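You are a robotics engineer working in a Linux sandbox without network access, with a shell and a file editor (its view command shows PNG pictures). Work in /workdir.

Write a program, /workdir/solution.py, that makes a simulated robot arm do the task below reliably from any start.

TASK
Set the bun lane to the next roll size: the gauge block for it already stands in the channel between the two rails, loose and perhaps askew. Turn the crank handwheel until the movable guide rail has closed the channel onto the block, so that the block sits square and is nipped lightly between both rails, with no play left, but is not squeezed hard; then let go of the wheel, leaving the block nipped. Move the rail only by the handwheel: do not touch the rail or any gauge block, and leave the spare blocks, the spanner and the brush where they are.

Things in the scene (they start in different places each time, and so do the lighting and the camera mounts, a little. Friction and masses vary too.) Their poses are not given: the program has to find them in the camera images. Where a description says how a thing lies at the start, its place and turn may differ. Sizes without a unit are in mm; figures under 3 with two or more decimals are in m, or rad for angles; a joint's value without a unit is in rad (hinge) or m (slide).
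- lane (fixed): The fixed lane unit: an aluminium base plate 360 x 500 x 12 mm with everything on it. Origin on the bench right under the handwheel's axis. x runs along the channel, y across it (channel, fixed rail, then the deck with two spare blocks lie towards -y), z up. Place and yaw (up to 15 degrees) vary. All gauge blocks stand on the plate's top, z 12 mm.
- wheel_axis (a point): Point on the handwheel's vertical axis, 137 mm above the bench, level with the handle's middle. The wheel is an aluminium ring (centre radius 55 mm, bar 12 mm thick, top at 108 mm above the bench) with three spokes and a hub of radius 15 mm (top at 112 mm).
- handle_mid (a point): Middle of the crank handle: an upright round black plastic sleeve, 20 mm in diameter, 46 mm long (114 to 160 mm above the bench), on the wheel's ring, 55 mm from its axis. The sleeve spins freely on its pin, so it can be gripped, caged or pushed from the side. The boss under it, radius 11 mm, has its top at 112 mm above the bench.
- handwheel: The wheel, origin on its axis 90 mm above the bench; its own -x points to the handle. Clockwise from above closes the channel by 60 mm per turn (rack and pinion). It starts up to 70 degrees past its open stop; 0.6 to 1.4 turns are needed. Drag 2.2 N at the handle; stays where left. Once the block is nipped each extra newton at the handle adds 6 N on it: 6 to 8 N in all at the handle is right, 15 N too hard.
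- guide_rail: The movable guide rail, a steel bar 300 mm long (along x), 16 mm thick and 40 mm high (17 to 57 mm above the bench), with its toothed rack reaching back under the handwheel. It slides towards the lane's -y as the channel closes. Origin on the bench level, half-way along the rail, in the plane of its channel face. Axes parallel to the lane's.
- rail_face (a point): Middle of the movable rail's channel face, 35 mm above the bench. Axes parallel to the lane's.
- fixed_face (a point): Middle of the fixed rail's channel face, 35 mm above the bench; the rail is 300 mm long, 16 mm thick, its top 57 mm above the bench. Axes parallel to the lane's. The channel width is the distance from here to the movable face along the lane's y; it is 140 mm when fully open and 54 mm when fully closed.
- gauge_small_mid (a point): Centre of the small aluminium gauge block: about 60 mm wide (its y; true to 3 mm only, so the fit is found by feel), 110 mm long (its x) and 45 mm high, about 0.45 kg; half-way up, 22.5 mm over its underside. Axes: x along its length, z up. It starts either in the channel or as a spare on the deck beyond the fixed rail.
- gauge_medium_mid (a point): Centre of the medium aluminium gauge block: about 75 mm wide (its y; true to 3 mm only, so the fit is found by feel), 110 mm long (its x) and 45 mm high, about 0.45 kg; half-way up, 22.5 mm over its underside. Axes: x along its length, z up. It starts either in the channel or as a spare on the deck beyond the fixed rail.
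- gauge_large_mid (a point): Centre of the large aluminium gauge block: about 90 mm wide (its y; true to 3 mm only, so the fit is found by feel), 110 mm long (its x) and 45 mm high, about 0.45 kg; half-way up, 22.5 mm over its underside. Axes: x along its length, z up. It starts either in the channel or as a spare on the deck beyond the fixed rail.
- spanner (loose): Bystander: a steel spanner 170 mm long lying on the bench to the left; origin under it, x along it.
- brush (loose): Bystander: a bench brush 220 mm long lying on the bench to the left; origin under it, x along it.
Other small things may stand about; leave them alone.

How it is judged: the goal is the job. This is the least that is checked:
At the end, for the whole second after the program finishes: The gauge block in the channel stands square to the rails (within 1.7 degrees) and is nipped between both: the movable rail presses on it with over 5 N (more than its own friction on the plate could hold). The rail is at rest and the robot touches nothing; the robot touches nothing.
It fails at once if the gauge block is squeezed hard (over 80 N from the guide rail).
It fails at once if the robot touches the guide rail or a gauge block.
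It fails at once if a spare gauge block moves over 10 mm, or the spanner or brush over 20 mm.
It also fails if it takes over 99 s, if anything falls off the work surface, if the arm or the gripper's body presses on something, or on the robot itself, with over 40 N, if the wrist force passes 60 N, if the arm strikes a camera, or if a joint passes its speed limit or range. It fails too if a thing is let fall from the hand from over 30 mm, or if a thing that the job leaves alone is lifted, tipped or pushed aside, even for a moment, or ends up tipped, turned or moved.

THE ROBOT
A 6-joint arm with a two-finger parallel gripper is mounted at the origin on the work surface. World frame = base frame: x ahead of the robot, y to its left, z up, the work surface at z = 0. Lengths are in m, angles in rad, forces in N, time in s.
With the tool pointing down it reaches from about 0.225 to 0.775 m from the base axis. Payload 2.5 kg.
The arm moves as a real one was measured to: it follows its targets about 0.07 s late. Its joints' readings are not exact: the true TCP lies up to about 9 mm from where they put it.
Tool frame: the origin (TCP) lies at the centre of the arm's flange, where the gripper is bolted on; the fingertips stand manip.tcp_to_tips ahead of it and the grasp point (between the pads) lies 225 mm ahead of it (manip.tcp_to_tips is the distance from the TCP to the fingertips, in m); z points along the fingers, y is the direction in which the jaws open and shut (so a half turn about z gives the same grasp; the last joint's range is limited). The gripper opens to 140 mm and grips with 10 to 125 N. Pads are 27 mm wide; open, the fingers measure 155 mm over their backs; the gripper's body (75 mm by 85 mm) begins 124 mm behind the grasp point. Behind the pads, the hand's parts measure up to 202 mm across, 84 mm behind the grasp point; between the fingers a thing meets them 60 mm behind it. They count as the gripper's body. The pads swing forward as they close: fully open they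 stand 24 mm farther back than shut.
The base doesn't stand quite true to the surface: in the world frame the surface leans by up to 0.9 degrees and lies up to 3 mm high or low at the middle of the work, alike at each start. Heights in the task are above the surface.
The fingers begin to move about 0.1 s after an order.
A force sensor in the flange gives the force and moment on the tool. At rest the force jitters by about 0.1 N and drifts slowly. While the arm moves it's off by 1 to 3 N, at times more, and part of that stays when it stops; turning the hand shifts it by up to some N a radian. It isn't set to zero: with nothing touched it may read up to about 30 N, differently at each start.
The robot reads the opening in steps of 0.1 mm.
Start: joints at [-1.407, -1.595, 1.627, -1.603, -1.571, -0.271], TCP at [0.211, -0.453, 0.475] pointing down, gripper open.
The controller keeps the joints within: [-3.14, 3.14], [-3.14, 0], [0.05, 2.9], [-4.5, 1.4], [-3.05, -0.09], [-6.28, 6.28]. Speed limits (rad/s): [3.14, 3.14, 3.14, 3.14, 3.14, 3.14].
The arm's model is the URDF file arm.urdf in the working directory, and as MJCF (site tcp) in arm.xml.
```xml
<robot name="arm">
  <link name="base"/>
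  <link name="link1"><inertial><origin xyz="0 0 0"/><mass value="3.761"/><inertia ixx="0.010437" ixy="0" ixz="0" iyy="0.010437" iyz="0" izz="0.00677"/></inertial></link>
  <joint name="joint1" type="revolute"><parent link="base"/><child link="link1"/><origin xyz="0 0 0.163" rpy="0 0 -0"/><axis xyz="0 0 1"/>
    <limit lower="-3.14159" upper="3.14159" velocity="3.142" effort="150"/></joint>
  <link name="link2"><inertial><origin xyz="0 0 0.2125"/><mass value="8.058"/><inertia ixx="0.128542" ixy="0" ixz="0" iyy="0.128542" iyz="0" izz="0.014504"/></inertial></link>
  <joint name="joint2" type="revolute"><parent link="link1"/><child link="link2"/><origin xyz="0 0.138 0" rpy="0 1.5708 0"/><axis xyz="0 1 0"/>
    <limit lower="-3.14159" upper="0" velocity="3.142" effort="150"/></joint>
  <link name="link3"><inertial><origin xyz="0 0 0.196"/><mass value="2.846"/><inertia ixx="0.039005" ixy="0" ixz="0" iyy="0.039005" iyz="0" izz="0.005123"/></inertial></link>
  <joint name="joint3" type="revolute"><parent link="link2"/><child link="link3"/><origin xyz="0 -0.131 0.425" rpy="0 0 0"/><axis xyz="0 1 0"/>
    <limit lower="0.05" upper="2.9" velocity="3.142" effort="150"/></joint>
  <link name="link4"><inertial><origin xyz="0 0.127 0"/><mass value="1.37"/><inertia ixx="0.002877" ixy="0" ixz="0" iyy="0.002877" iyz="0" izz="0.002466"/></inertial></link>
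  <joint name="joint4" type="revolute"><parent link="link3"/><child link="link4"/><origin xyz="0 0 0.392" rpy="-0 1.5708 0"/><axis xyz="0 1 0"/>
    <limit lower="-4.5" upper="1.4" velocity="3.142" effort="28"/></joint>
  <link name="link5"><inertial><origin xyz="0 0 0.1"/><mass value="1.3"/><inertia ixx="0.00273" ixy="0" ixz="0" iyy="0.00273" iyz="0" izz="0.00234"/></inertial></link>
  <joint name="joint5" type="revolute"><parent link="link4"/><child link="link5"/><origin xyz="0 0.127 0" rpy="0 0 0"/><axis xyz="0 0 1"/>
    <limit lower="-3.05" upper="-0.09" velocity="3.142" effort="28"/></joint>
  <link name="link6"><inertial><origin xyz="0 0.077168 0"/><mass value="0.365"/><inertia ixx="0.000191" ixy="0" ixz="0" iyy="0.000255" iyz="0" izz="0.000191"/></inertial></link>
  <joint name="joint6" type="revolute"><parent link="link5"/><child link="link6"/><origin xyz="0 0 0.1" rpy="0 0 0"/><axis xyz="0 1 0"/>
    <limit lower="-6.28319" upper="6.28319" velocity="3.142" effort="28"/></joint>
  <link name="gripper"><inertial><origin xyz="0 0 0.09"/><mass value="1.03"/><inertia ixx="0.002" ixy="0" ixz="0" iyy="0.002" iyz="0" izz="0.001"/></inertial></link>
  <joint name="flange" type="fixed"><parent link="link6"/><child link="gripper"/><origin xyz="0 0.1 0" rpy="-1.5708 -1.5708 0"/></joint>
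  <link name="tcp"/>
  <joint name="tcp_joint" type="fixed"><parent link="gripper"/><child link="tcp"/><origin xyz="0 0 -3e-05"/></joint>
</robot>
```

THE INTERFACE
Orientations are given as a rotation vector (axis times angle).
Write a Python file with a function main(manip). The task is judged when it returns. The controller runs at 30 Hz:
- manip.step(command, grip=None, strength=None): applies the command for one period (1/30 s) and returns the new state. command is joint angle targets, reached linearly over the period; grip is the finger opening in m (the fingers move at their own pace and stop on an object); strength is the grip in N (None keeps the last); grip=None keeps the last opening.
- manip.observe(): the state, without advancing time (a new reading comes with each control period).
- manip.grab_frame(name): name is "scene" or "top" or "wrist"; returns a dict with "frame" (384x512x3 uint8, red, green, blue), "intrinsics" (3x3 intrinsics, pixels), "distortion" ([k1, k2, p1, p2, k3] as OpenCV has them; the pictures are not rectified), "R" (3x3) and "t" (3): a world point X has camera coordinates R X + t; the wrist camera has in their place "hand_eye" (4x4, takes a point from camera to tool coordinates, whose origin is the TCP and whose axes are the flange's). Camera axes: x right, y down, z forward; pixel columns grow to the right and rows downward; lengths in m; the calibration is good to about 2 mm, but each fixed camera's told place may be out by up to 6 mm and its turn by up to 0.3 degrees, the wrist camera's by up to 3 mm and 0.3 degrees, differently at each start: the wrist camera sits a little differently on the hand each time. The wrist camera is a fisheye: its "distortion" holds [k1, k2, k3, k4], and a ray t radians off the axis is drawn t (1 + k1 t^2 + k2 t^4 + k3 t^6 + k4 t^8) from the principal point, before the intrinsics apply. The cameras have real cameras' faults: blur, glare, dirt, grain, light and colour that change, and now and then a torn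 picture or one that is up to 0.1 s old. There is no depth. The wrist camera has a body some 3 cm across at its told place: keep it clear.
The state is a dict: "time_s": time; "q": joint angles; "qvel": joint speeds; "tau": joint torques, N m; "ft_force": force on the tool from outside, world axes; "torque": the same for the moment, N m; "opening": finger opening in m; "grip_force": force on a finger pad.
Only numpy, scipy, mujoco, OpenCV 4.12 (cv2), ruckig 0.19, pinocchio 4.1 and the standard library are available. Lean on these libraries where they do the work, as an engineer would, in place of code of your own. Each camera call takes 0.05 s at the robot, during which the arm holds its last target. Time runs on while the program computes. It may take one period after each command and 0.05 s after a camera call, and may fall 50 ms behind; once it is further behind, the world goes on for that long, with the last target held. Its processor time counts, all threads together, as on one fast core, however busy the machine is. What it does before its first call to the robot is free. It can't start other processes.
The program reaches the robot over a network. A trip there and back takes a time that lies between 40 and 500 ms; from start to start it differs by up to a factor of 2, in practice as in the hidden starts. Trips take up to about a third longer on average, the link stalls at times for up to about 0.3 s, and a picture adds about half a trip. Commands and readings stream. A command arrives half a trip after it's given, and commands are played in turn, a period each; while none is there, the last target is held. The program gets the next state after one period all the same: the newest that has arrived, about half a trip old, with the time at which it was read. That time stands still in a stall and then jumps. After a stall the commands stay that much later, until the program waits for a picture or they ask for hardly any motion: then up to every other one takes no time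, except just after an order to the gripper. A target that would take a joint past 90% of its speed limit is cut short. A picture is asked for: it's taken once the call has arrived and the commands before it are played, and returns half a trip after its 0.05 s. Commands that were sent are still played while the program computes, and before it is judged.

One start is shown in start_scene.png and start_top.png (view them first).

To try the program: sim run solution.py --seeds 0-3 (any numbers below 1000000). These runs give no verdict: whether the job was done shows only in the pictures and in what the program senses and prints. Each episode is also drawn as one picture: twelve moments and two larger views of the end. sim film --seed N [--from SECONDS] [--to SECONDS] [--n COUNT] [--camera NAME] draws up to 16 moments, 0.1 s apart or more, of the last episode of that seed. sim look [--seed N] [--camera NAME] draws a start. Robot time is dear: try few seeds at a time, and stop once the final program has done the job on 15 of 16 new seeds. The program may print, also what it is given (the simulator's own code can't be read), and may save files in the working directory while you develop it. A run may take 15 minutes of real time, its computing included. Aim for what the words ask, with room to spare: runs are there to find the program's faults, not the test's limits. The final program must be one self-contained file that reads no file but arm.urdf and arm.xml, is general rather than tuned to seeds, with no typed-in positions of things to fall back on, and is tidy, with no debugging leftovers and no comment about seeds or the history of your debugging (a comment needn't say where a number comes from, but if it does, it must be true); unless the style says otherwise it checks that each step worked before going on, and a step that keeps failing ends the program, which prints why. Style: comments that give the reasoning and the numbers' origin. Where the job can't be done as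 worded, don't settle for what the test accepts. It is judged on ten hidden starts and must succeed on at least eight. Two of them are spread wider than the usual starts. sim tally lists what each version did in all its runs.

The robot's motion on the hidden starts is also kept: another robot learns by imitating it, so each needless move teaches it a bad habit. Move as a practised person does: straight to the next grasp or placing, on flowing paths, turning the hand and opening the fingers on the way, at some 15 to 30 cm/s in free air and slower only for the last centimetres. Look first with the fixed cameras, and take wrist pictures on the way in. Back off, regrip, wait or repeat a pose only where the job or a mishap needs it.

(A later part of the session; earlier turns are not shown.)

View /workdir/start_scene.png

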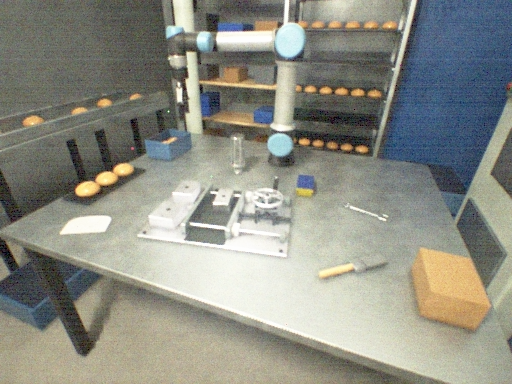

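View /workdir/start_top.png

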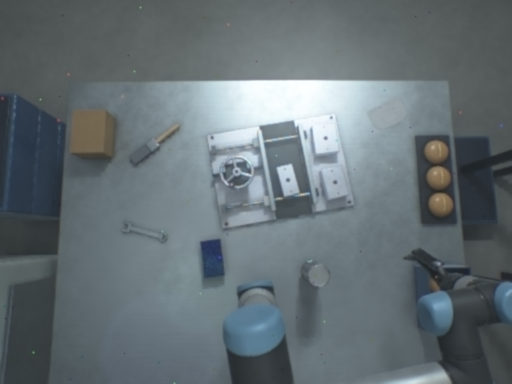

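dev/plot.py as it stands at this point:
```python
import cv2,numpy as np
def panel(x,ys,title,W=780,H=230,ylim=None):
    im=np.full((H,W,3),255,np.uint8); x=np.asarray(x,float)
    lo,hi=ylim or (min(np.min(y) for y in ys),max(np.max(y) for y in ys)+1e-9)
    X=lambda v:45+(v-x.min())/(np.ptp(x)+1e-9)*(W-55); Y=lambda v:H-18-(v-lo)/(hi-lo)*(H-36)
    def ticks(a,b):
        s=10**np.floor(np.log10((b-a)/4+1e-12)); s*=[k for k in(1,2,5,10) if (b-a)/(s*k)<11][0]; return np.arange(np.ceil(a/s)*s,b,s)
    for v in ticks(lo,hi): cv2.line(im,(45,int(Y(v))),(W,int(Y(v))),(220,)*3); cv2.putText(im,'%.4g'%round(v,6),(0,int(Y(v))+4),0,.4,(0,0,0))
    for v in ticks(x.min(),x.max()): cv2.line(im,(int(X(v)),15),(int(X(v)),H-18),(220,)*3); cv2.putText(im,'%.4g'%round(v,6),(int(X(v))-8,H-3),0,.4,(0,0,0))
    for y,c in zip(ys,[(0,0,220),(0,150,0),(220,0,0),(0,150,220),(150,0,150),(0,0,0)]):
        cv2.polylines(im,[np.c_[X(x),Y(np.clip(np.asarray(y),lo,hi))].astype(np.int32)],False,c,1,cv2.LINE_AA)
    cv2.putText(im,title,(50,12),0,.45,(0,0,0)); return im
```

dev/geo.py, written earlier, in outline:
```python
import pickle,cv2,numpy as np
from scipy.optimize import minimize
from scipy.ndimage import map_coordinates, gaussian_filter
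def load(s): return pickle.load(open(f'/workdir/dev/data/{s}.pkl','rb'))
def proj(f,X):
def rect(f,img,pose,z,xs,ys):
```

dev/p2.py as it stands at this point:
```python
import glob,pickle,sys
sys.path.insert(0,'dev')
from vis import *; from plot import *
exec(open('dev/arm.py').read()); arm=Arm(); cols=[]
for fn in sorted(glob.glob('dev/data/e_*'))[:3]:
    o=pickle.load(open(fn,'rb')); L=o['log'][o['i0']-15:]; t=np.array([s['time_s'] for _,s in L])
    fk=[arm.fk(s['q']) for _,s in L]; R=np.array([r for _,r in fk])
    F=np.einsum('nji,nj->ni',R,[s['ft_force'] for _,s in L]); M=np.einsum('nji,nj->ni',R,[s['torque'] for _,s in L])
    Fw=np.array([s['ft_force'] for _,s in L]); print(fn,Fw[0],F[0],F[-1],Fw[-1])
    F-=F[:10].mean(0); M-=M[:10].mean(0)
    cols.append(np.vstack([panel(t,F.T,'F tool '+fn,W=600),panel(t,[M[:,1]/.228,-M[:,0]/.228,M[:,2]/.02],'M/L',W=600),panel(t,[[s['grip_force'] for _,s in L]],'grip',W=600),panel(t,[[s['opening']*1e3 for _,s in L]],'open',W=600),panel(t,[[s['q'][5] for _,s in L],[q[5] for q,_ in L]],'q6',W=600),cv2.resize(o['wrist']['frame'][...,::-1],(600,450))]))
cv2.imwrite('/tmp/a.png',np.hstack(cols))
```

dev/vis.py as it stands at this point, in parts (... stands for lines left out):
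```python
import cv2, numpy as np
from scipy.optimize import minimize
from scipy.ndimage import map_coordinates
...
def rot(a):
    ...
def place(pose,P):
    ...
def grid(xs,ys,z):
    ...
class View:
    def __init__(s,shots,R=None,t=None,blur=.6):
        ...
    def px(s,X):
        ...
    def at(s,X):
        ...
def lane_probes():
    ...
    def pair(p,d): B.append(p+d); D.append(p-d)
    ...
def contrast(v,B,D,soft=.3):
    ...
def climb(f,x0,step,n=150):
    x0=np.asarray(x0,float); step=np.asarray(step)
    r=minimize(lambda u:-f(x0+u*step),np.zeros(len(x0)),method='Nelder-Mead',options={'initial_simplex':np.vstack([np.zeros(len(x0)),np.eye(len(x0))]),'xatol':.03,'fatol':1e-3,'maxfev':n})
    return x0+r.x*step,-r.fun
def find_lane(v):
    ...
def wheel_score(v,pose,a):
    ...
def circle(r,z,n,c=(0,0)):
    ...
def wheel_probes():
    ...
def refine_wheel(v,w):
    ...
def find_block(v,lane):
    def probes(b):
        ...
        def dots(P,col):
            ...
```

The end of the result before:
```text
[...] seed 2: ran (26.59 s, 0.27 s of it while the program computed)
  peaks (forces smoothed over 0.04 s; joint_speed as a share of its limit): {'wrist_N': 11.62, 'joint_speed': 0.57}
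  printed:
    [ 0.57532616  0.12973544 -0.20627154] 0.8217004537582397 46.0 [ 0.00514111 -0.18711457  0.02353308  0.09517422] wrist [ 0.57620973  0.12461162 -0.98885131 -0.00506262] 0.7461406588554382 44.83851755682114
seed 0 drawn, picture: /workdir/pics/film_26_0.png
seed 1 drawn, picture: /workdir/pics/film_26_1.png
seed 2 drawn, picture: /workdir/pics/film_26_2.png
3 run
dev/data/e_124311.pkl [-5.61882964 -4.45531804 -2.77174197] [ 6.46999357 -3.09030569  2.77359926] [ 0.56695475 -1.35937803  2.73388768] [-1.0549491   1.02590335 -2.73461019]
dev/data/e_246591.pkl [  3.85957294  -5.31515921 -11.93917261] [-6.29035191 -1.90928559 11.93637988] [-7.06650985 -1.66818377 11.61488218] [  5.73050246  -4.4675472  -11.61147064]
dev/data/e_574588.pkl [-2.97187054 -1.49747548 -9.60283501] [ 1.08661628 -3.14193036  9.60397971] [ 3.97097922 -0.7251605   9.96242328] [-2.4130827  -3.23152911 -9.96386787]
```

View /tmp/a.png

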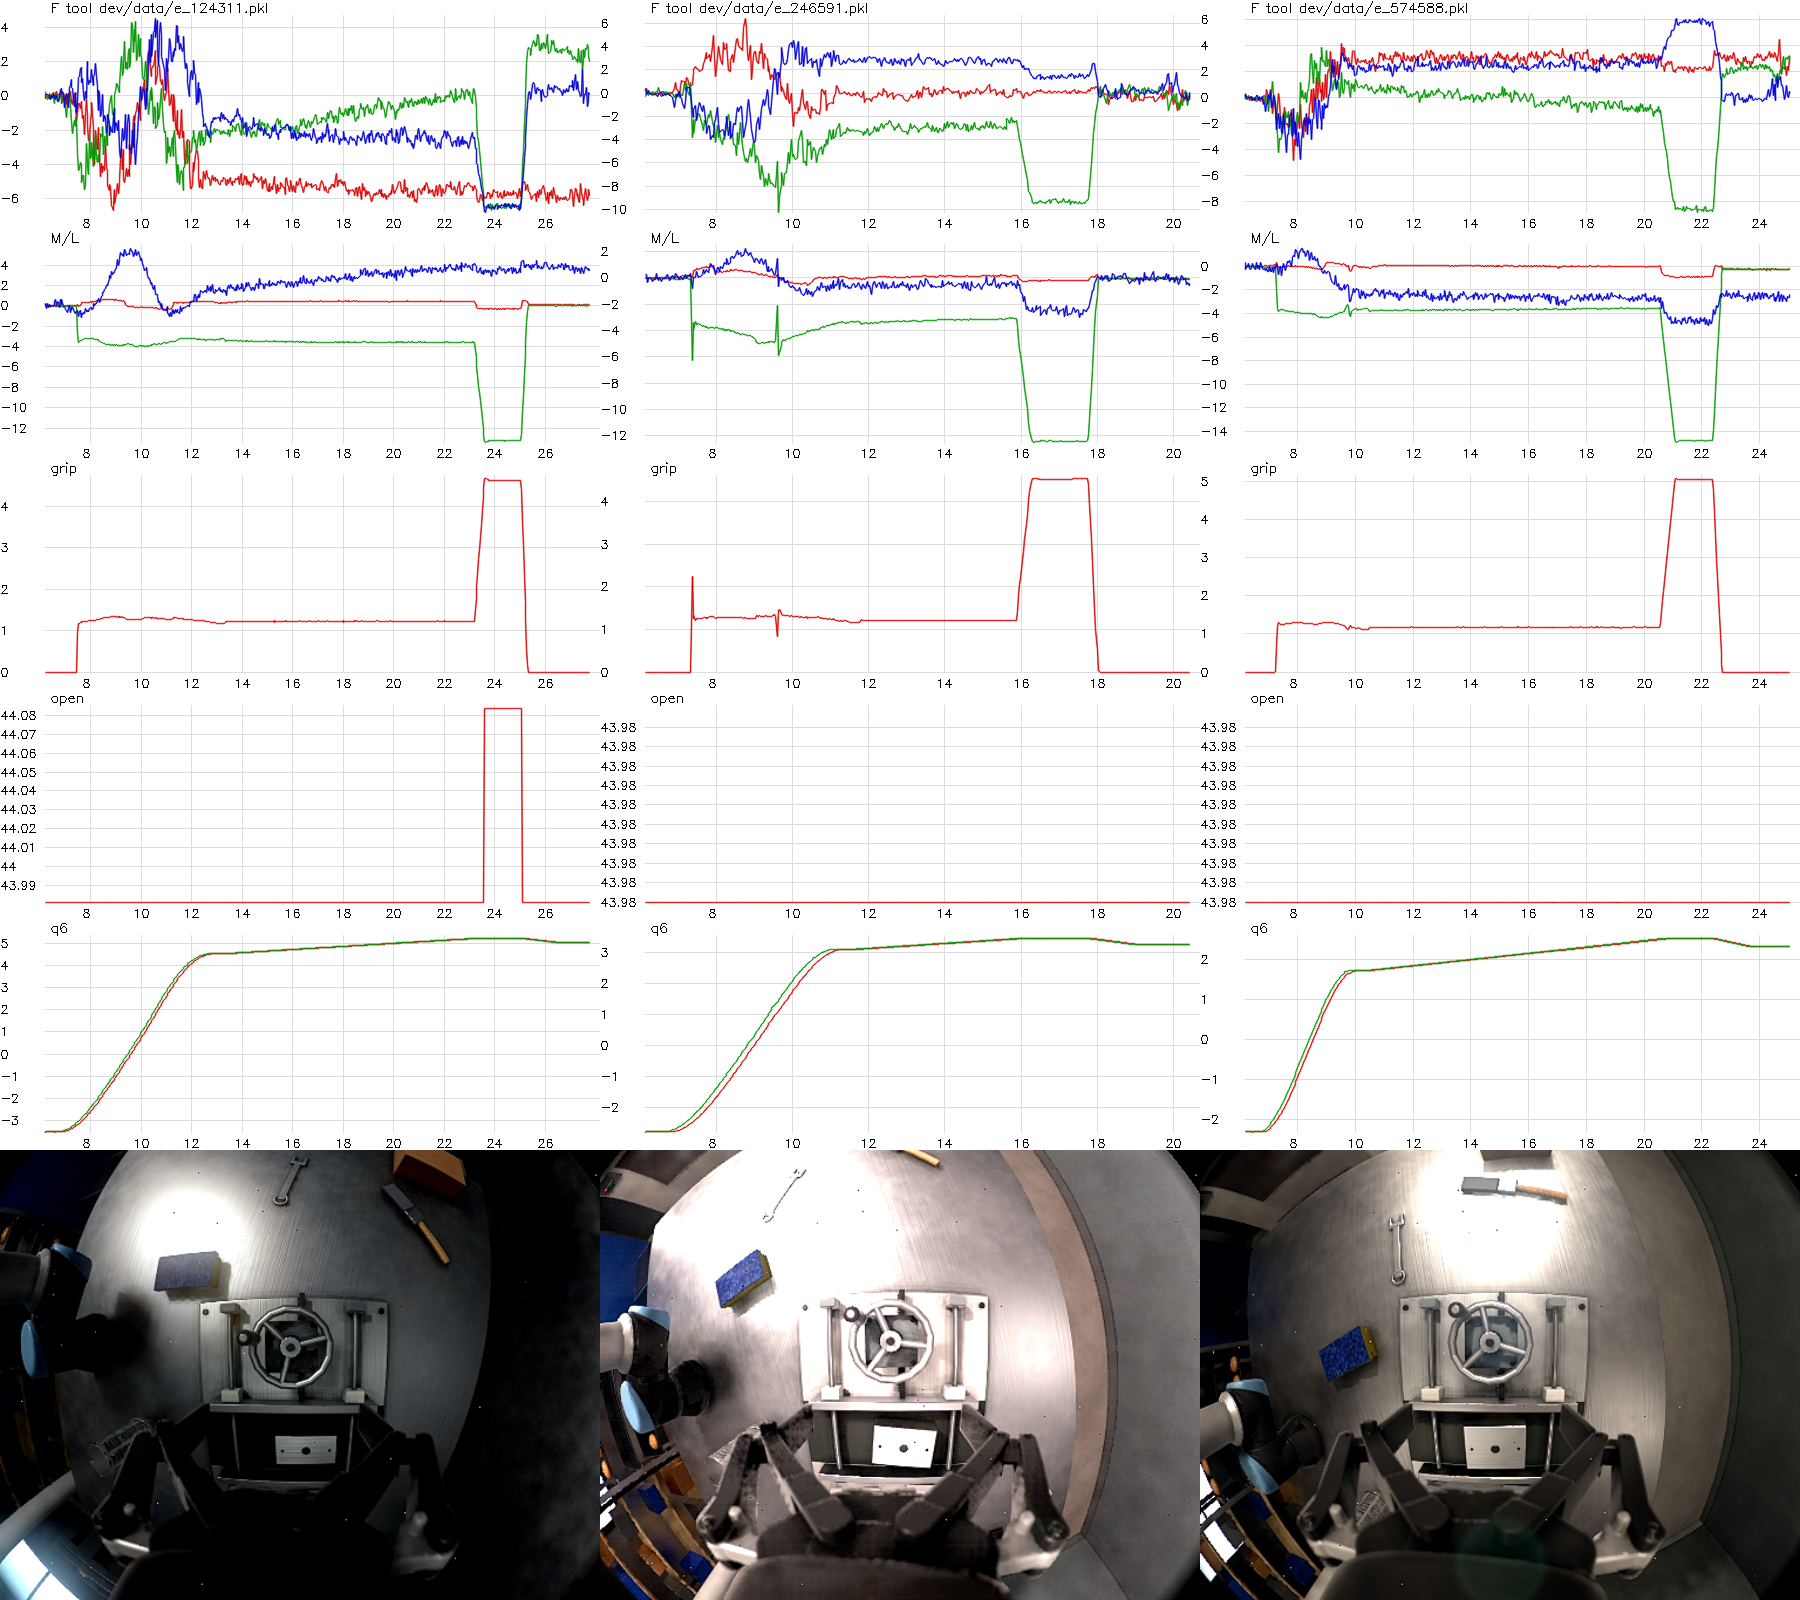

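```bash
cd /workdir; cat > dev/p3.py <<'E'
import glob,pickle,sys
sys.path.insert(0,'dev')
from vis import *; from plot import *
exec(open('dev/arm.py').read()); arm=Arm(); cols=[]
for fn in sorted(glob.glob('dev/data/e_*'))[:3]:
    o=pickle.load(open(fn,'rb')); L=o['log'][o['i0']:]; t=np.array([s['time_s'] for _,s in L])
    q=np.array([s['q'] for _,s in L]); qc=np.array([c for c,_ in L]); g=np.array([s['grip_force'] for _,s in L])
    a=(q[:,5]-q[:,0]+o['lane'][2]+np.pi); ac=(qc[:,5]-qc[:,0]+o['lane'][2]+np.pi)
    i=np.argmax(g*(t>t[0]+4)>1.6); sl=np.s_[i-10:i+75]; 
    print(fn,'width',140-a[i]/2/np.pi*60,'first contact',(a[np.argmax(g>.3)]-(o['lane'][2]-o['W'][2]))*55)
    cols.append(np.vstack([panel((a[sl]-a[i])*55,[g[sl]],'grip vs mm',W=600,H=400),panel(t[sl],[(ac[sl]-a[sl])*55,g[sl]],'lead mm',W=600,H=300),panel(np.arange(len(t)-1),[np.diff(t)],'dt',W=600),cv2.resize(o['wrist']['frame'][215:295,200:320,::-1],None,fx=5,fy=5,interpolation=cv2.INTER_CUBIC)]))
cv2.imwrite('/tmp/a.png',np.hstack(cols))
E
python dev/p3.py
```

View /tmp/a.png

View /workdir/pics/film_26_0.png

```text
dev/data/e_124311.pkl width 57.65540319713644 first contact 4.426082267217126
dev/data/e_246591.pkl width 76.6339755034214 first contact 3.260691931789921
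dev/data/e_574588.pkl width 87.5524641570839 first contact 3.201074086096612
```

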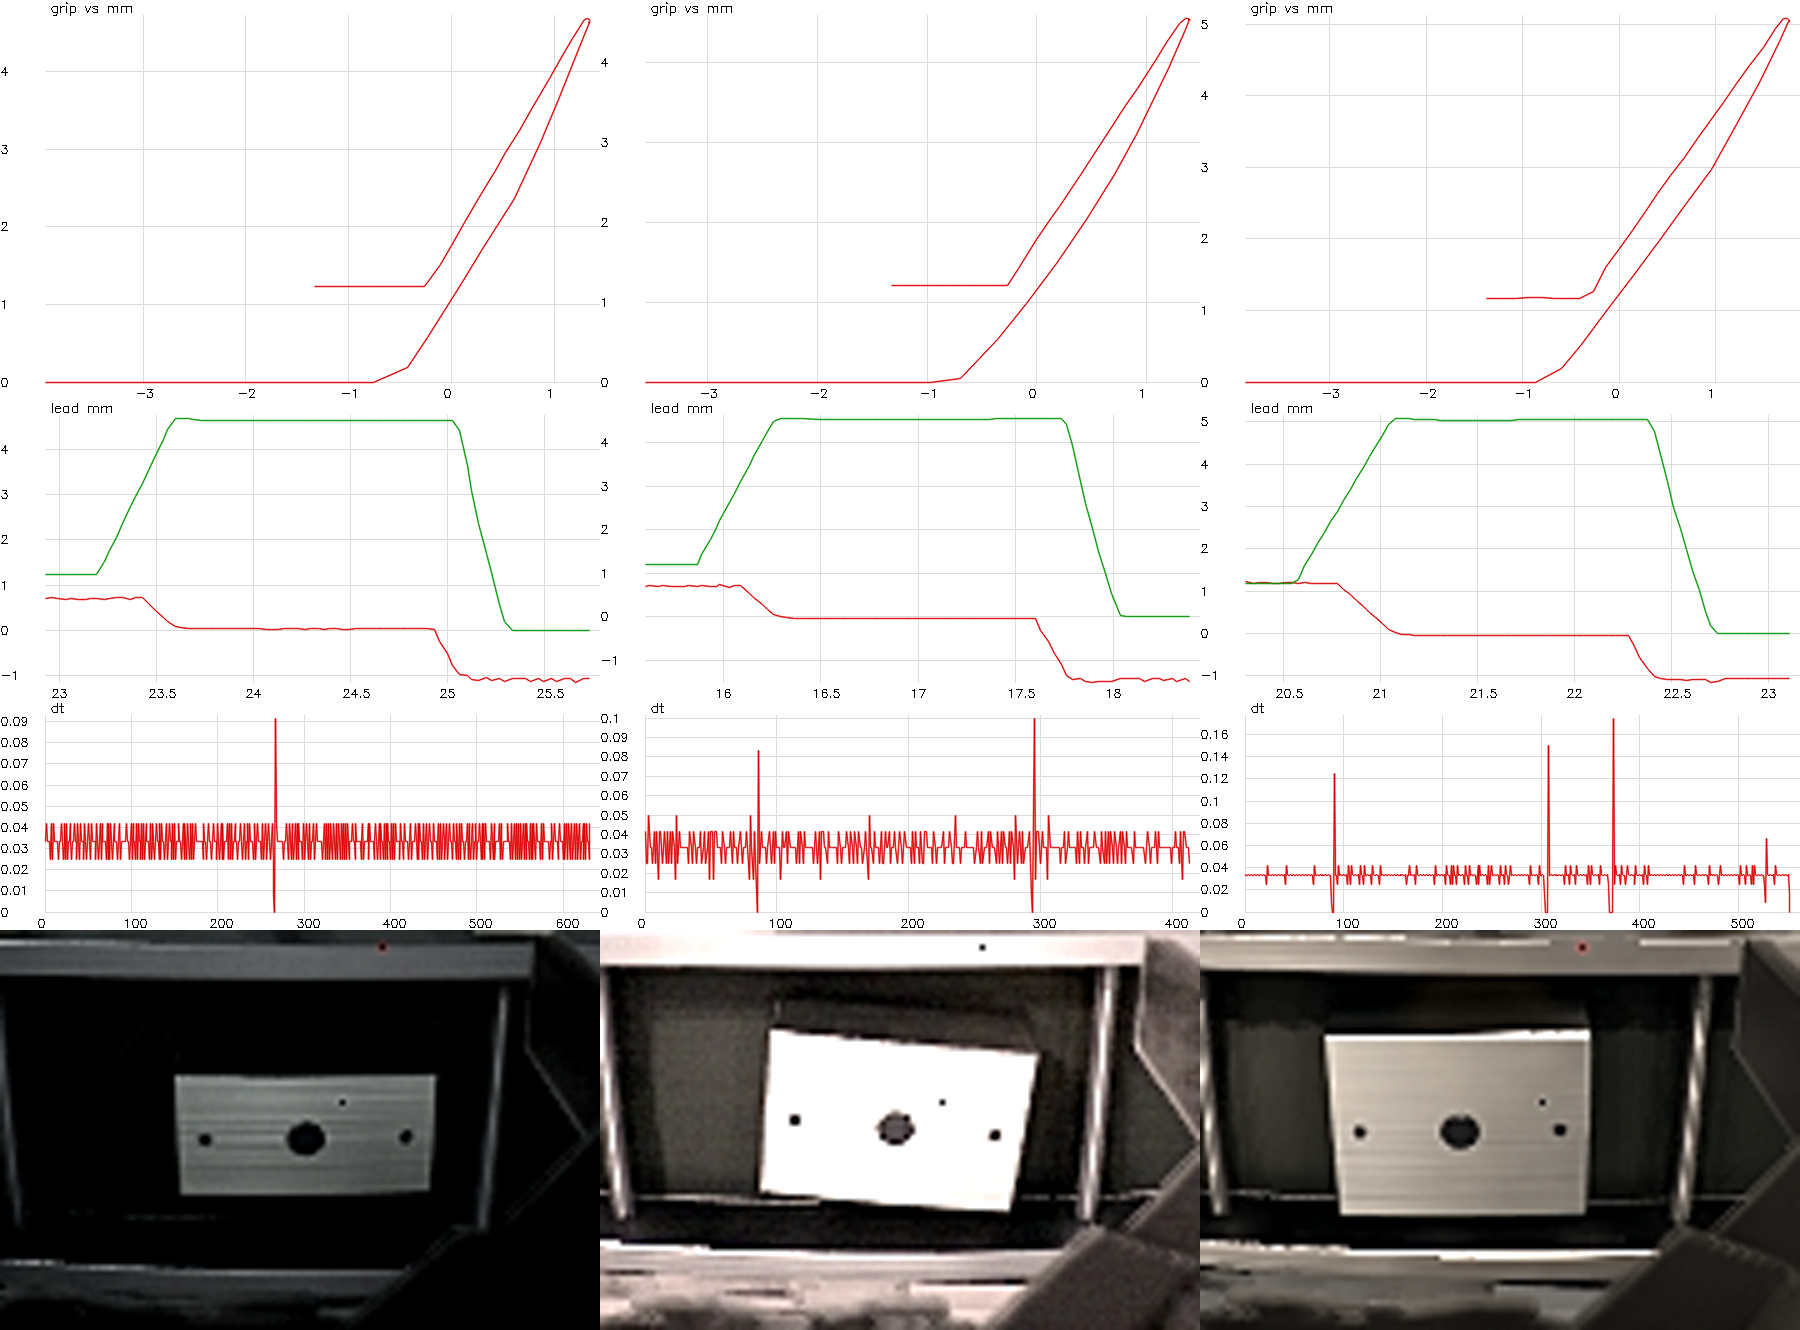

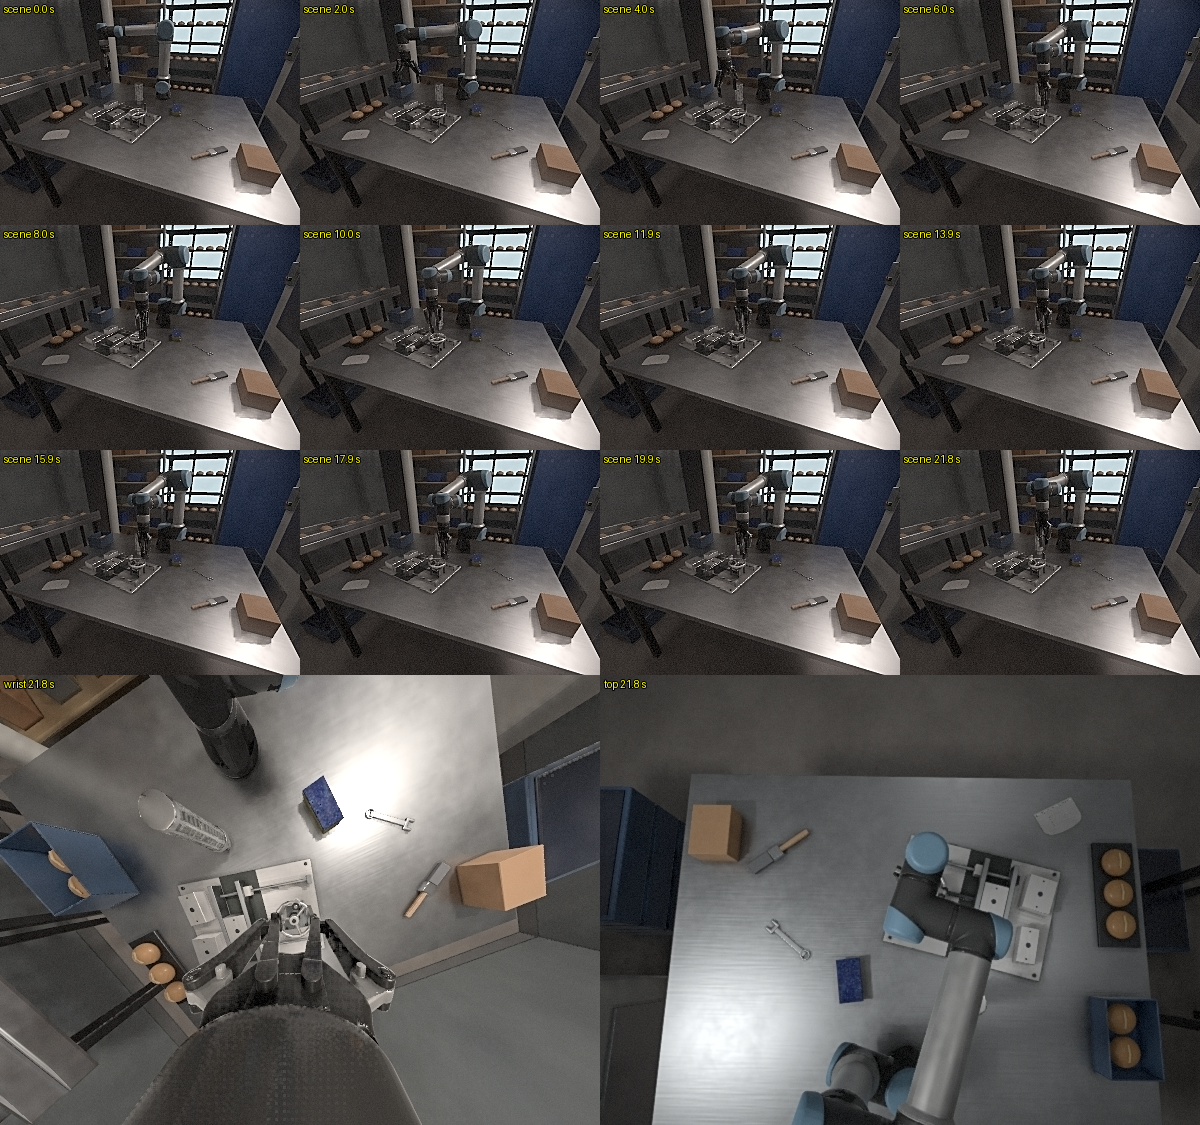

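```bash
cd /workdir; cat > solution.py <<'E'
"""Close the bun lane onto its gauge block by turning the crank handwheel.

1. The top camera gives the lane's place, the wheel's turn and the block's rough width.
2. One wrist picture on the way in gives the wheel in the arm's own coordinates, which cancels
   most of the arm's and the top camera's errors, and the block's width to under a millimetre.
3. The fingers go down on either side of the handle without gripping it, and the hand turns with
   the wheel, so that the trailing pad pushes the sleeve along its circle. The sleeve is free to
   roll across the pad: an error in the circle's centre causes no fight with the wheel's bearing,
   and the pad's force is the turning force.
4. The hand cranks briskly to just short of the nip, feels for it, eases off and lifts away.

Lengths are in m and angles in rad. A pose is (x, y, yaw, z). The wheel's "turn" is counted
clockwise from its open stop, where the handle points along the lane's -x.
"""
import cv2
import mujoco
import numpy as np
from ruckig import InputParameter, OutputParameter, Result, Ruckig
from scipy.ndimage import map_coordinates
from scipy.optimize import minimize

DT = 1 / 30

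# From the task's description.
PLATE_TOP = 0.012
BLOCK_TOP = 0.057
BLOCK_LENGTH = 0.110
BLOCK_WIDTHS = np.array([0.060, 0.075, 0.090])
BLOCK_TOLERANCE = 0.003
OPEN_WIDTH = 0.140
PITCH = 0.060 / (2 * np.pi)     # rail travel per radian of the wheel
CRANK = 0.055
RING_MID = 0.102
HUB_TOP = 0.112
HANDLE_TOP = 0.160
HANDLE_RADIUS = 0.010

# Measured in rectified camera pictures, in the lane's frame.
OPEN_Y, FIXED_Y = -0.110, -0.250    # the rails' faces, and the edges of the dark belt between them
BOLTS = [(x, y) for x in (-0.165, 0.165) for y in (0.070, -0.390)]
ROD_X, ROD_Z = 0.110, 0.035         # two bright guide rods cross the belt
SPOKES = np.radians([30, 150, 270])     # in the wheel's frame

LOOK_HEIGHT = 0.45      # of the flange: the open fingertips pass 70 mm above the handle
LOOK_SHORT = 0.071      # the wrist camera's offset from the flange, which puts it over the axis
CAGE = 0.044            # finger opening: 12 mm of room on either side of the handle
SLACK = CAGE / 2 - HANDLE_RADIUS
TIP_HEIGHT = 0.131      # the pads overlap the sleeve by 29 mm and clear its boss by 19 mm
WRIST_LIMIT = 6.25      # just inside the last joint's range

TRAVEL_SPEED = 0.28
CRANK_RATE = 2.0        # 11 cm/s at the handle, under 3/4 of the last joint's speed limit
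NIP_GOAL = 7.3          # N at the handle, inside the 6 to 8 N that the task calls right
NIP_DONE = 6.8
STIFFNESS = 5000.0      # N/m at the handle once nipped; 3800 to 4500 were measured
FEEL_FROM = 0.014       # handle travel before the expected nip that is done by feel
TOUCH = 0.5             # N; the pad reads 0 when free and about 2.4 N against the wheel's drag
KNOCK = 25.0            # N at the wrist; its reading wanders by some 10 N as the hand turns
TRIES = 3


class Failed(Exception):
    """A step did not work; the message says why."""


# ---------------------------------------------------------------------------------- geometry

def rot(yaw):
    c, s = np.cos(yaw), np.sin(yaw)
    return np.array([[c, -s, 0], [s, c, 0], [0, 0, 1]])


def place(pose, points):
    """Take points from the frame at `pose` to its parent frame."""
    return np.asarray(points) @ rot(pose[2]).T + [pose[0], pose[1], pose[3]]


def turned(lane, turn):
    """The wheel's pose at this turn."""
    return lane - [0, 0, turn, 0]


def grid(xs, ys, z):
    return np.stack(np.meshgrid(xs, ys, [z], indexing="ij"), -1).reshape(-1, 3)


def circle(radius, z, count, centre=(0, 0)):
    a = np.arange(count) * 2 * np.pi / count
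    return np.c_[centre[0] + radius * np.cos(a), centre[1] + radius * np.sin(a), np.full(count, z)]


def ease(u):
    """Minimum-jerk progress from 0 to 1."""
    u = np.clip(u, 0, 1)
    return u ** 3 * (10 - 15 * u + 6 * u * u)


# ------------------------------------------------------------------------------------ vision
# A thing is modelled as pairs of points, one lighter than the other, and fitted by moving the
# pairs until the picture agrees. Only neighbouring points are compared, so the fit does not
# depend on the light's level or colour.

class View:
    """A grey picture that can be read at points of the world."""

    def __init__(self, shot, flange=None):
        self.K, self.k = shot["intrinsics"], np.asarray(shot["distortion"])
        self.fisheye = flange is not None
        if self.fisheye:
            to_camera = np.linalg.inv(flange @ shot["hand_eye"])
            self.R, self.t = to_camera[:3, :3], to_camera[:3, 3]
        else:
            self.R, self.t = shot["R"], shot["t"]
        self.grey = cv2.GaussianBlur(shot["frame"].astype(np.float32).mean(2), (0, 0), 0.6)
        self.log = np.log(self.grey + 8)    # the offset keeps the grain in black parts small

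    def pixels(self, points):
        c = points @ self.R.T + self.t
        xy = c[..., :2] / c[..., 2:]
        r2, k = (xy ** 2).sum(-1, keepdims=True), self.k
        if self.fisheye:
            r = np.sqrt(r2) + 1e-12
            t = np.arctan(r)
            xy = xy * t * np.polyval([*k[::-1], 1], t * t) / r
        else:   # the fixed cameras have no tangential distortion
            xy = xy * np.polyval([k[4], k[1], k[0], 1], r2)
        return xy * np.diag(self.K)[:2] + self.K[:2, 2]

    def read(self, image, points):
        uv = self.pixels(points)
        return map_coordinates(image, [uv[..., 1], uv[..., 0]], order=1, mode="nearest")

    def agreement(self, pairs):
        """From -1 to 1 for pairs shaped (..., n, 2, 3); tanh stops glints from dominating."""
        level = self.read(self.log, pairs)
        return np.tanh((level[..., 0] - level[..., 1]) / 0.3).mean(-1)


def pairs(*groups):
    """Join groups of (light points, dark points)."""
    return np.concatenate([np.stack(group, 1) for group in groups])


def edge(points, to_light):
    return points + to_light, points - to_light


def spoke_pairs(aside):
    along = grid(np.linspace(0.021, 0.042, 5), [0], RING_MID + 0.002)
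    return pairs(*[(along @ rot(a).T, (along + [0, side, 0]) @ rot(a).T)
                   for a in SPOKES for side in (-aside, aside)])


def lane_pairs():
    """What the top camera shows of the lane: belt, rods, bolts, the wheel's ring and hub."""
    ends = [-0.176, -0.169, -0.162, 0.168, 0.176]   # where the belt reaches past the rails
    groups = [edge(grid(ends, [OPEN_Y], PLATE_TOP), [0, 0.004, 0]),
              edge(grid(ends[:3], [FIXED_Y], PLATE_TOP), [0, -0.004, 0]),
              (circle(0.054, 0.105, 18), circle(0.043, 0.105, 18)),
              (circle(0.011, HUB_TOP, 6), circle(0, HUB_TOP, 6))]
    groups += [(circle(0.010, 0.014, 8, bolt), circle(0, 0.014, 8, bolt)) for bolt in BOLTS]
    for side in (-1, 1):
        belt_end = grid([side * 0.180], np.linspace(-0.235, -0.125, 8), PLATE_TOP)
        rod = grid([side * ROD_X], np.linspace(-0.235, -0.135, 6), ROD_Z)
        groups += [edge(belt_end, [side * 0.004, 0, 0]),
                   (rod, rod + [0.009, 0, 0]), (rod, rod - [0.009, 0, 0])]
    return pairs(*groups)


LANE_PAIRS = lane_pairs()
# The finer detail that the wrist camera shows: a light pin in the black sleeve, a light hub round
# a dark shaft, and a ring and spokes that are darker at their rims.
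HANDLE_PAIRS = pairs(
    (circle(0.003, HANDLE_TOP, 12, (-CRANK, 0)), circle(0.008, HANDLE_TOP, 12, (-CRANK, 0))))
WHEEL_PAIRS = np.concatenate([HANDLE_PAIRS, spoke_pairs(0.006), pairs(
    (circle(0.009, HUB_TOP, 12), circle(0.003, HUB_TOP, 12)),
    (circle(0.0125, HUB_TOP, 12), circle(0.0175, HUB_TOP, 12)),
    (circle(0.054, 0.106, 24), circle(0.0475, RING_MID, 24)),
    (circle(0.056, 0.106, 24), circle(0.0615, RING_MID, 24)))])


def climb(score, start, steps):
    """Maximise locally over the leading len(steps) parameters; returns them all and the score."""
    n = len(steps)

    def params(u):
        return start + np.pad(u * steps, (0, len(start) - n))

    best = minimize(lambda u: -score(params(u)), np.zeros(n), method="Nelder-Mead",
                    options={"initial_simplex": np.vstack([np.zeros(n), np.eye(n)]),
                             "xatol": 0.05, "fatol": 1e-3, "maxfev": 60 * n})
    return params(best.x), -best.fun


def slide(view, model, pose, xs, ys):
    """The best of a grid of shifts along the pose's own axes, and its score."""
    shifts = grid(xs, ys, 0) @ rot(pose[2]).T
    scores = view.agreement(place(pose, model) + shifts[:, None, None])
    return pose + np.r_[shifts[scores.argmax(), :2], 0, 0], scores.max()


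def spot_lane(view):
    """Rough lane pose: match a sketch of it against a plan of all the bench within reach."""
    cell = 0.006
    xs, ys = np.arange(0.05, 1.0, cell), np.arange(-0.8, 0.6, cell)
    plan = view.read(view.log, grid(xs, ys, ROD_Z)).reshape(len(xs), -1)
    x, y = np.meshgrid(np.arange(-0.174, 0.175, cell), np.arange(-0.404, 0.085, cell),
                       indexing="ij")
    sketch = np.ones(x.shape, np.float32)
    belt = (y > FIXED_Y) & (y < OPEN_Y - 0.005)
    sketch[belt] = 0
    sketch[belt & (abs(abs(x) - ROD_X) < 0.005)] = 0.7
    sketch[(abs(x) < 0.06) & (abs(y + 0.182) < 0.036)] = 0.8    # the block, somewhere about here
    sketch[np.hypot(x + 0.012, y) < 0.045] = 0.55               # the dark gearbox under the wheel
    plan, sketch = (cv2.GaussianBlur(a, (0, 0), 0.8) - cv2.GaussianBlur(a, (0, 0), 8)
                    for a in (plan, sketch))
    size, found = plan.shape[::-1], []
    for yaw in range(-30, 31, 3):
        turn = cv2.getRotationMatrix2D((size[0] / 2, size[1] / 2), -yaw, 1)
        match = cv2.matchTemplate(cv2.warpAffine(plan, turn, size), sketch, cv2.TM_CCOEFF_NORMED)
        _, score, _, (col, row) = cv2.minMaxLoc(match)
        col, row = cv2.invertAffineTransform(turn) @ [col - y[0, 0] / cell, row - x[0, 0] / cell, 1]
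        found.append((score, xs[0] + row * cell, ys[0] + col * cell, np.radians(yaw), 0))
    return np.array(max(found)[1:])


def find_lane(view):
    """The lane's pose and the wheel's turn, from the top camera."""
    rough = spot_lane(view)
    # The sketch pins the belt's middle sideways, but the block draws it off along the channel.
    middle = np.array([0, (OPEN_Y + FIXED_Y) / 2, 0])
    fits = []
    for yaw in rough[2] + np.radians(np.arange(-6, 6.1, 1.5)):
        x, y, _ = place(rough, middle) - rot(yaw) @ middle
        fits.append(slide(view, LANE_PAIRS, np.array([x, y, yaw, 0]),
                          np.linspace(-0.056, 0.056, 29), np.linspace(-0.012, 0.012, 7)))
    lane, score = climb(lambda pose: view.agreement(place(pose, LANE_PAIRS)),
                        max(fits, key=lambda fit: fit[1])[0], [0.002, 0.002, 0.008])
    if score < 0.5:     # true fits scored over 0.7, false ones under 0.4
        raise Failed(f"the top camera does not show the lane clearly (score {score:.2f})")
    # The spokes repeat every 120 degrees, which is more than the wheel's start can vary.
    turns, spokes = np.radians(np.arange(-15, 105, 1.5)), spoke_pairs(0.009)
    scores = view.agreement(np.array([place(turned(lane, turn), spokes) for turn in turns]))
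    return lane, turns[scores.argmax()]


def find_wheel(view, lane, turn):
    """Correct the lane's place and height and the wheel's turn, from the wrist camera."""
    span = np.linspace(-0.026, 0.026, 27)   # the top camera's and the arm's errors together
    wheel, _ = slide(view, WHEEL_PAIRS, turned(lane, turn), span, span)
    wheel, score = climb(lambda pose: view.agreement(place(pose, WHEEL_PAIRS)),
                         wheel, [0.001, 0.001, 0.04, 0.004])
    handle = view.agreement(place(wheel, HANDLE_PAIRS))
    if score < 0.45 or handle < 0.3 or abs(wheel[3]) > 0.02:
        raise Failed(f"the wrist camera does not show the wheel clearly (wheel {score:.2f}, "
                     f"handle {handle:.2f}, {wheel[3] * 1e3:.0f} mm high)")
    return turned(wheel, wheel[2] - lane[2]), lane[2] - wheel[2]


def measure_block(view, lane, turn, half_edge):
    """The width of the block in the channel: a rectangle fitted to its light top face."""
    cell = 0.002
    xs = np.arange(-0.13, 0.13, cell)
    ys = np.arange(FIXED_Y + 0.004, OPEN_Y - turn * PITCH - 0.004, cell)
    plan = view.read(view.log, place(lane, grid(xs, ys, BLOCK_TOP))).reshape(len(xs), -1)
    # Opening by 22 mm wipes out the rods and any strip of rail.
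    plan = cv2.morphologyEx(cv2.GaussianBlur(plan, (0, 0), 1), cv2.MORPH_OPEN, np.ones((11, 11)),
                            borderValue=float(plan.min()))
    plan = cv2.normalize(plan, None, 0, 255, cv2.NORM_MINMAX, cv2.CV_8U)
    mask = cv2.threshold(plan, 0, 1, cv2.THRESH_OTSU)[1]
    outlines = cv2.findContours(mask, cv2.RETR_EXTERNAL, cv2.CHAIN_APPROX_NONE)[0]
    if not outlines:
        raise Failed("no block shows in the channel")
    outline = max(outlines, key=cv2.contourArea)
    (col, row), sides, angle = cv2.minAreaRect(outline)
    start = np.array([xs[0] + row * cell, ys[0] + col * cell, -np.radians((angle + 45) % 90 - 45),
                      min(sides) * cell, BLOCK_LENGTH])

    def outline_pairs(block):
        x, y, yaw, width, length = block
        along = np.linspace(-0.42, 0.42, 24)
        groups = []
        for side in (-1, 1):
            groups += [edge(grid(along * length, [side * width / 2], BLOCK_TOP),
                            [0, -side * half_edge, 0]),
                       edge(grid([side * length / 2], along * width, BLOCK_TOP),
                            [-side * half_edge, 0, 0])]
        return place(lane, place((x, y, yaw, 0), pairs(*groups)))

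    def sharpness(block):
        # Plain grey levels here: in their logarithm a blurred edge lies on its dark side.
        level = view.read(view.grey, outline_pairs(block))
        return (level[:, 0] - level[:, 1]).mean() / 255

    block, _ = climb(sharpness, start, [0.002, 0.002, 0.03, 0.003, 0.003])
    return block, view.agreement(outline_pairs(block))
E
cat > dev/t1.py <<'E'
import sys,glob,pickle,time; sys.path[:0]=['.','dev']
from solution import *
from geo import load
for s in range(20):
    t=time.time(); v=View(load(s)['fr']['top'][0]); lane,turn=find_lane(v); t1=time.time(); b,sc=measure_block(v,lane,turn,.003)
    print(s,lane.round(3),round(np.degrees(turn)),(b*[1e3,1e3,57.3,1e3,1e3]).round(1),round(sc,2),round((b[3]-b[4]+.11)*1e3,1),round(t1-t,2),round(time.time()-t1,2))
for fn,w in zip(sorted(glob.glob('dev/data/e_*')),(57.66,76.63,87.55)):
    o=pickle.load(open(fn,'rb')); lane,turn=find_lane(View(o['top']))
    v=View(o['wrist'],np.linalg.inv(o['wrist']['hand_eye']@o['T'])); t=time.time(); lane,turn=find_wheel(v,lane,turn)
    for he in(.0015,.002,.003):
        b,sc=measure_block(v,lane,turn,he); print(w,lane.round(4),(b*[1e3,1e3,57.3,1e3,1e3]).round(1),round(sc,2),time.time()-t)
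    M=pairs(*[(circle(.008,.014,12,b),circle(.003,.014,12,b)) for b in BOLTS if b[1]>0])
    print('bolts',climb(lambda p:v.agreement(place(p,M)),lane,[.002,.002,.01,.004]))
E
python dev/t1.py
```

```text
0 [ 0.543 -0.048 -0.247  0.   ] 39 [  18.9 -185.1   -5.7   78.5  111.6] 0.98 76.8 0.62 0.05
1 [0.5   0.081 0.225 0.   ] 14 [  24.6 -181.     0.8   58.1  110.3] 0.97 57.7 0.32 0.04
2 [ 0.575  0.13  -0.206  0.   ] 46 [   5.1 -186.7    1.3   91.2  111.3] 0.97 89.9 0.19 0.03
3 [0.548 0.135 0.042 0.   ] 45 [ -25.4 -188.     4.9   90.1  110.9] 0.96 89.1 0.27 0.04
4 [ 0.593  0.01  -0.211  0.   ] 63 [   5.8 -188.4   -5.    58.4  111.9] 0.97 56.5 0.27 0.05
5 [ 0.517  0.079 -0.112  0.   ] 34 [ -27.4 -188.6   -3.4   78.5  110. ] 0.95 78.5 0.29 0.04
6 [ 0.514  0.031 -0.057  0.   ] 15 [  28.5 -187.4    3.1   87.7  111.2] 0.97 86.5 0.34 0.04
7 [ 0.495  0.102 -0.137  0.   ] 42 [ -12.2 -186.1    0.7   89.2  110.9] 0.97 88.3 0.26 0.04
8 [0.468 0.056 0.143 0.   ] 40 [  21.9 -188.3   -0.9   89.6  112.8] 0.98 86.9 0.25 0.03
9 [ 0.527 -0.058  0.136  0.   ] 50 [  32.2 -188.6   -2.4   59.9  111.4] 0.96 58.6 0.27 0.05
10 [ 0.517 -0.053 -0.176  0.   ] 9 [   0.4 -189.9    5.8   87.8  110.3] 0.98 87.4 0.27 0.04
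11 [ 0.602  0.008 -0.234  0.   ] 57 [-2.190e+01 -1.849e+02  1.000e-01  7.710e+01  1.112e+02] 0.86 75.9 0.38 0.04
12 [ 0.565  0.214 -0.163  0.   ] 63 [  10.  -173.3   -4.6   61.3  111.3] 0.98 59.9 0.45 0.06
13 [ 0.613  0.145 -0.12   0.   ] 56 [  48.4 -174.9   -3.5   59.6  112.8] 0.92 56.8 0.28 0.04
14 [0.553 0.121 0.185 0.   ] 66 [   8.8 -188.2   -0.5   88.5  110.4] 0.96 88.1 0.29 0.04
15 [ 0.519  0.051 -0.227  0.   ] 36 [   3.2 -191.     3.8   77.4  110.3] 0.97 77.1 0.26 0.04
16 [ 0.612  0.102 -0.075  0.   ] 12 [ -29.7 -183.6  -12.2   59.3  110.8] 0.96 58.4 0.29 0.04
17 [ 0.532  0.06  -0.067  0.   ] 42 [ -17.7 -188.5    1.    79.4  110.8] 0.96 78.6 0.34 0.04
18 [ 0.634  0.085 -0.205  0.   ] 45 [  27.5 -188.     2.4   78.   112.3] 0.97 75.7 0.32 0.03
19 [ 0.595  0.053 -0.218  0.   ] 30 [ -12.1 -186.2    0.3   58.9  109.9] 0.96 58.9 0.33 0.03
57.66 [ 0.5038  0.0704  0.2247 -0.0089] [  28.2 -190.9   -0.    59.5  111.9] 1.0 0.6663973331451416
57.66 [ 0.5038  0.0704  0.2247 -0.0089] [  28.4 -191.    -0.2   58.7  112. ] 1.0 0.7337868213653564
57.66 [ 0.5038  0.0704  0.2247 -0.0089] [ 2.820e+01 -1.908e+02  1.000e-01  5.920e+01  1.124e+02] 1.0 0.7831723690032959
bolts (array([0.51046396, 0.06870087, 0.23108227, 0.00294559]), np.float64(0.9973611831665039))
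76.63 [ 0.5447 -0.0522 -0.2474 -0.0033] [  22.9 -190.5   -5.7   78.2  111.6] 1.0 1.5262885093688965
76.63 [ 0.5447 -0.0522 -0.2474 -0.0033] [  22.9 -190.4   -5.7   77.9  111.6] 1.0 1.5768780708312988
76.63 [ 0.5447 -0.0522 -0.2474 -0.0033] [  23.  -190.5   -5.8   77.7  111.2] 1.0 1.6375477313995361
bolts (array([ 0.54970844, -0.05482767, -0.23352673,  0.00337367]), np.float64(0.9815590977668762))
87.55 [ 0.5762  0.1246 -0.2063 -0.0051] [   0.8 -190.5    2.    88.7   95.2] 0.78 0.3188283443450928
87.55 [ 0.5762  0.1246 -0.2063 -0.0051] [  -1.7 -190.8    1.3   89.2   90.2] 0.75 0.3937861919403076
87.55 [ 0.5762  0.1246 -0.2063 -0.0051] [   2.7 -190.9    0.4   90.8   99. ] 0.75 0.4683399200439453
bolts (array([ 0.5812986 ,  0.12223699, -0.20066777,  0.00296147]), np.float64(0.9967061877250671))
```

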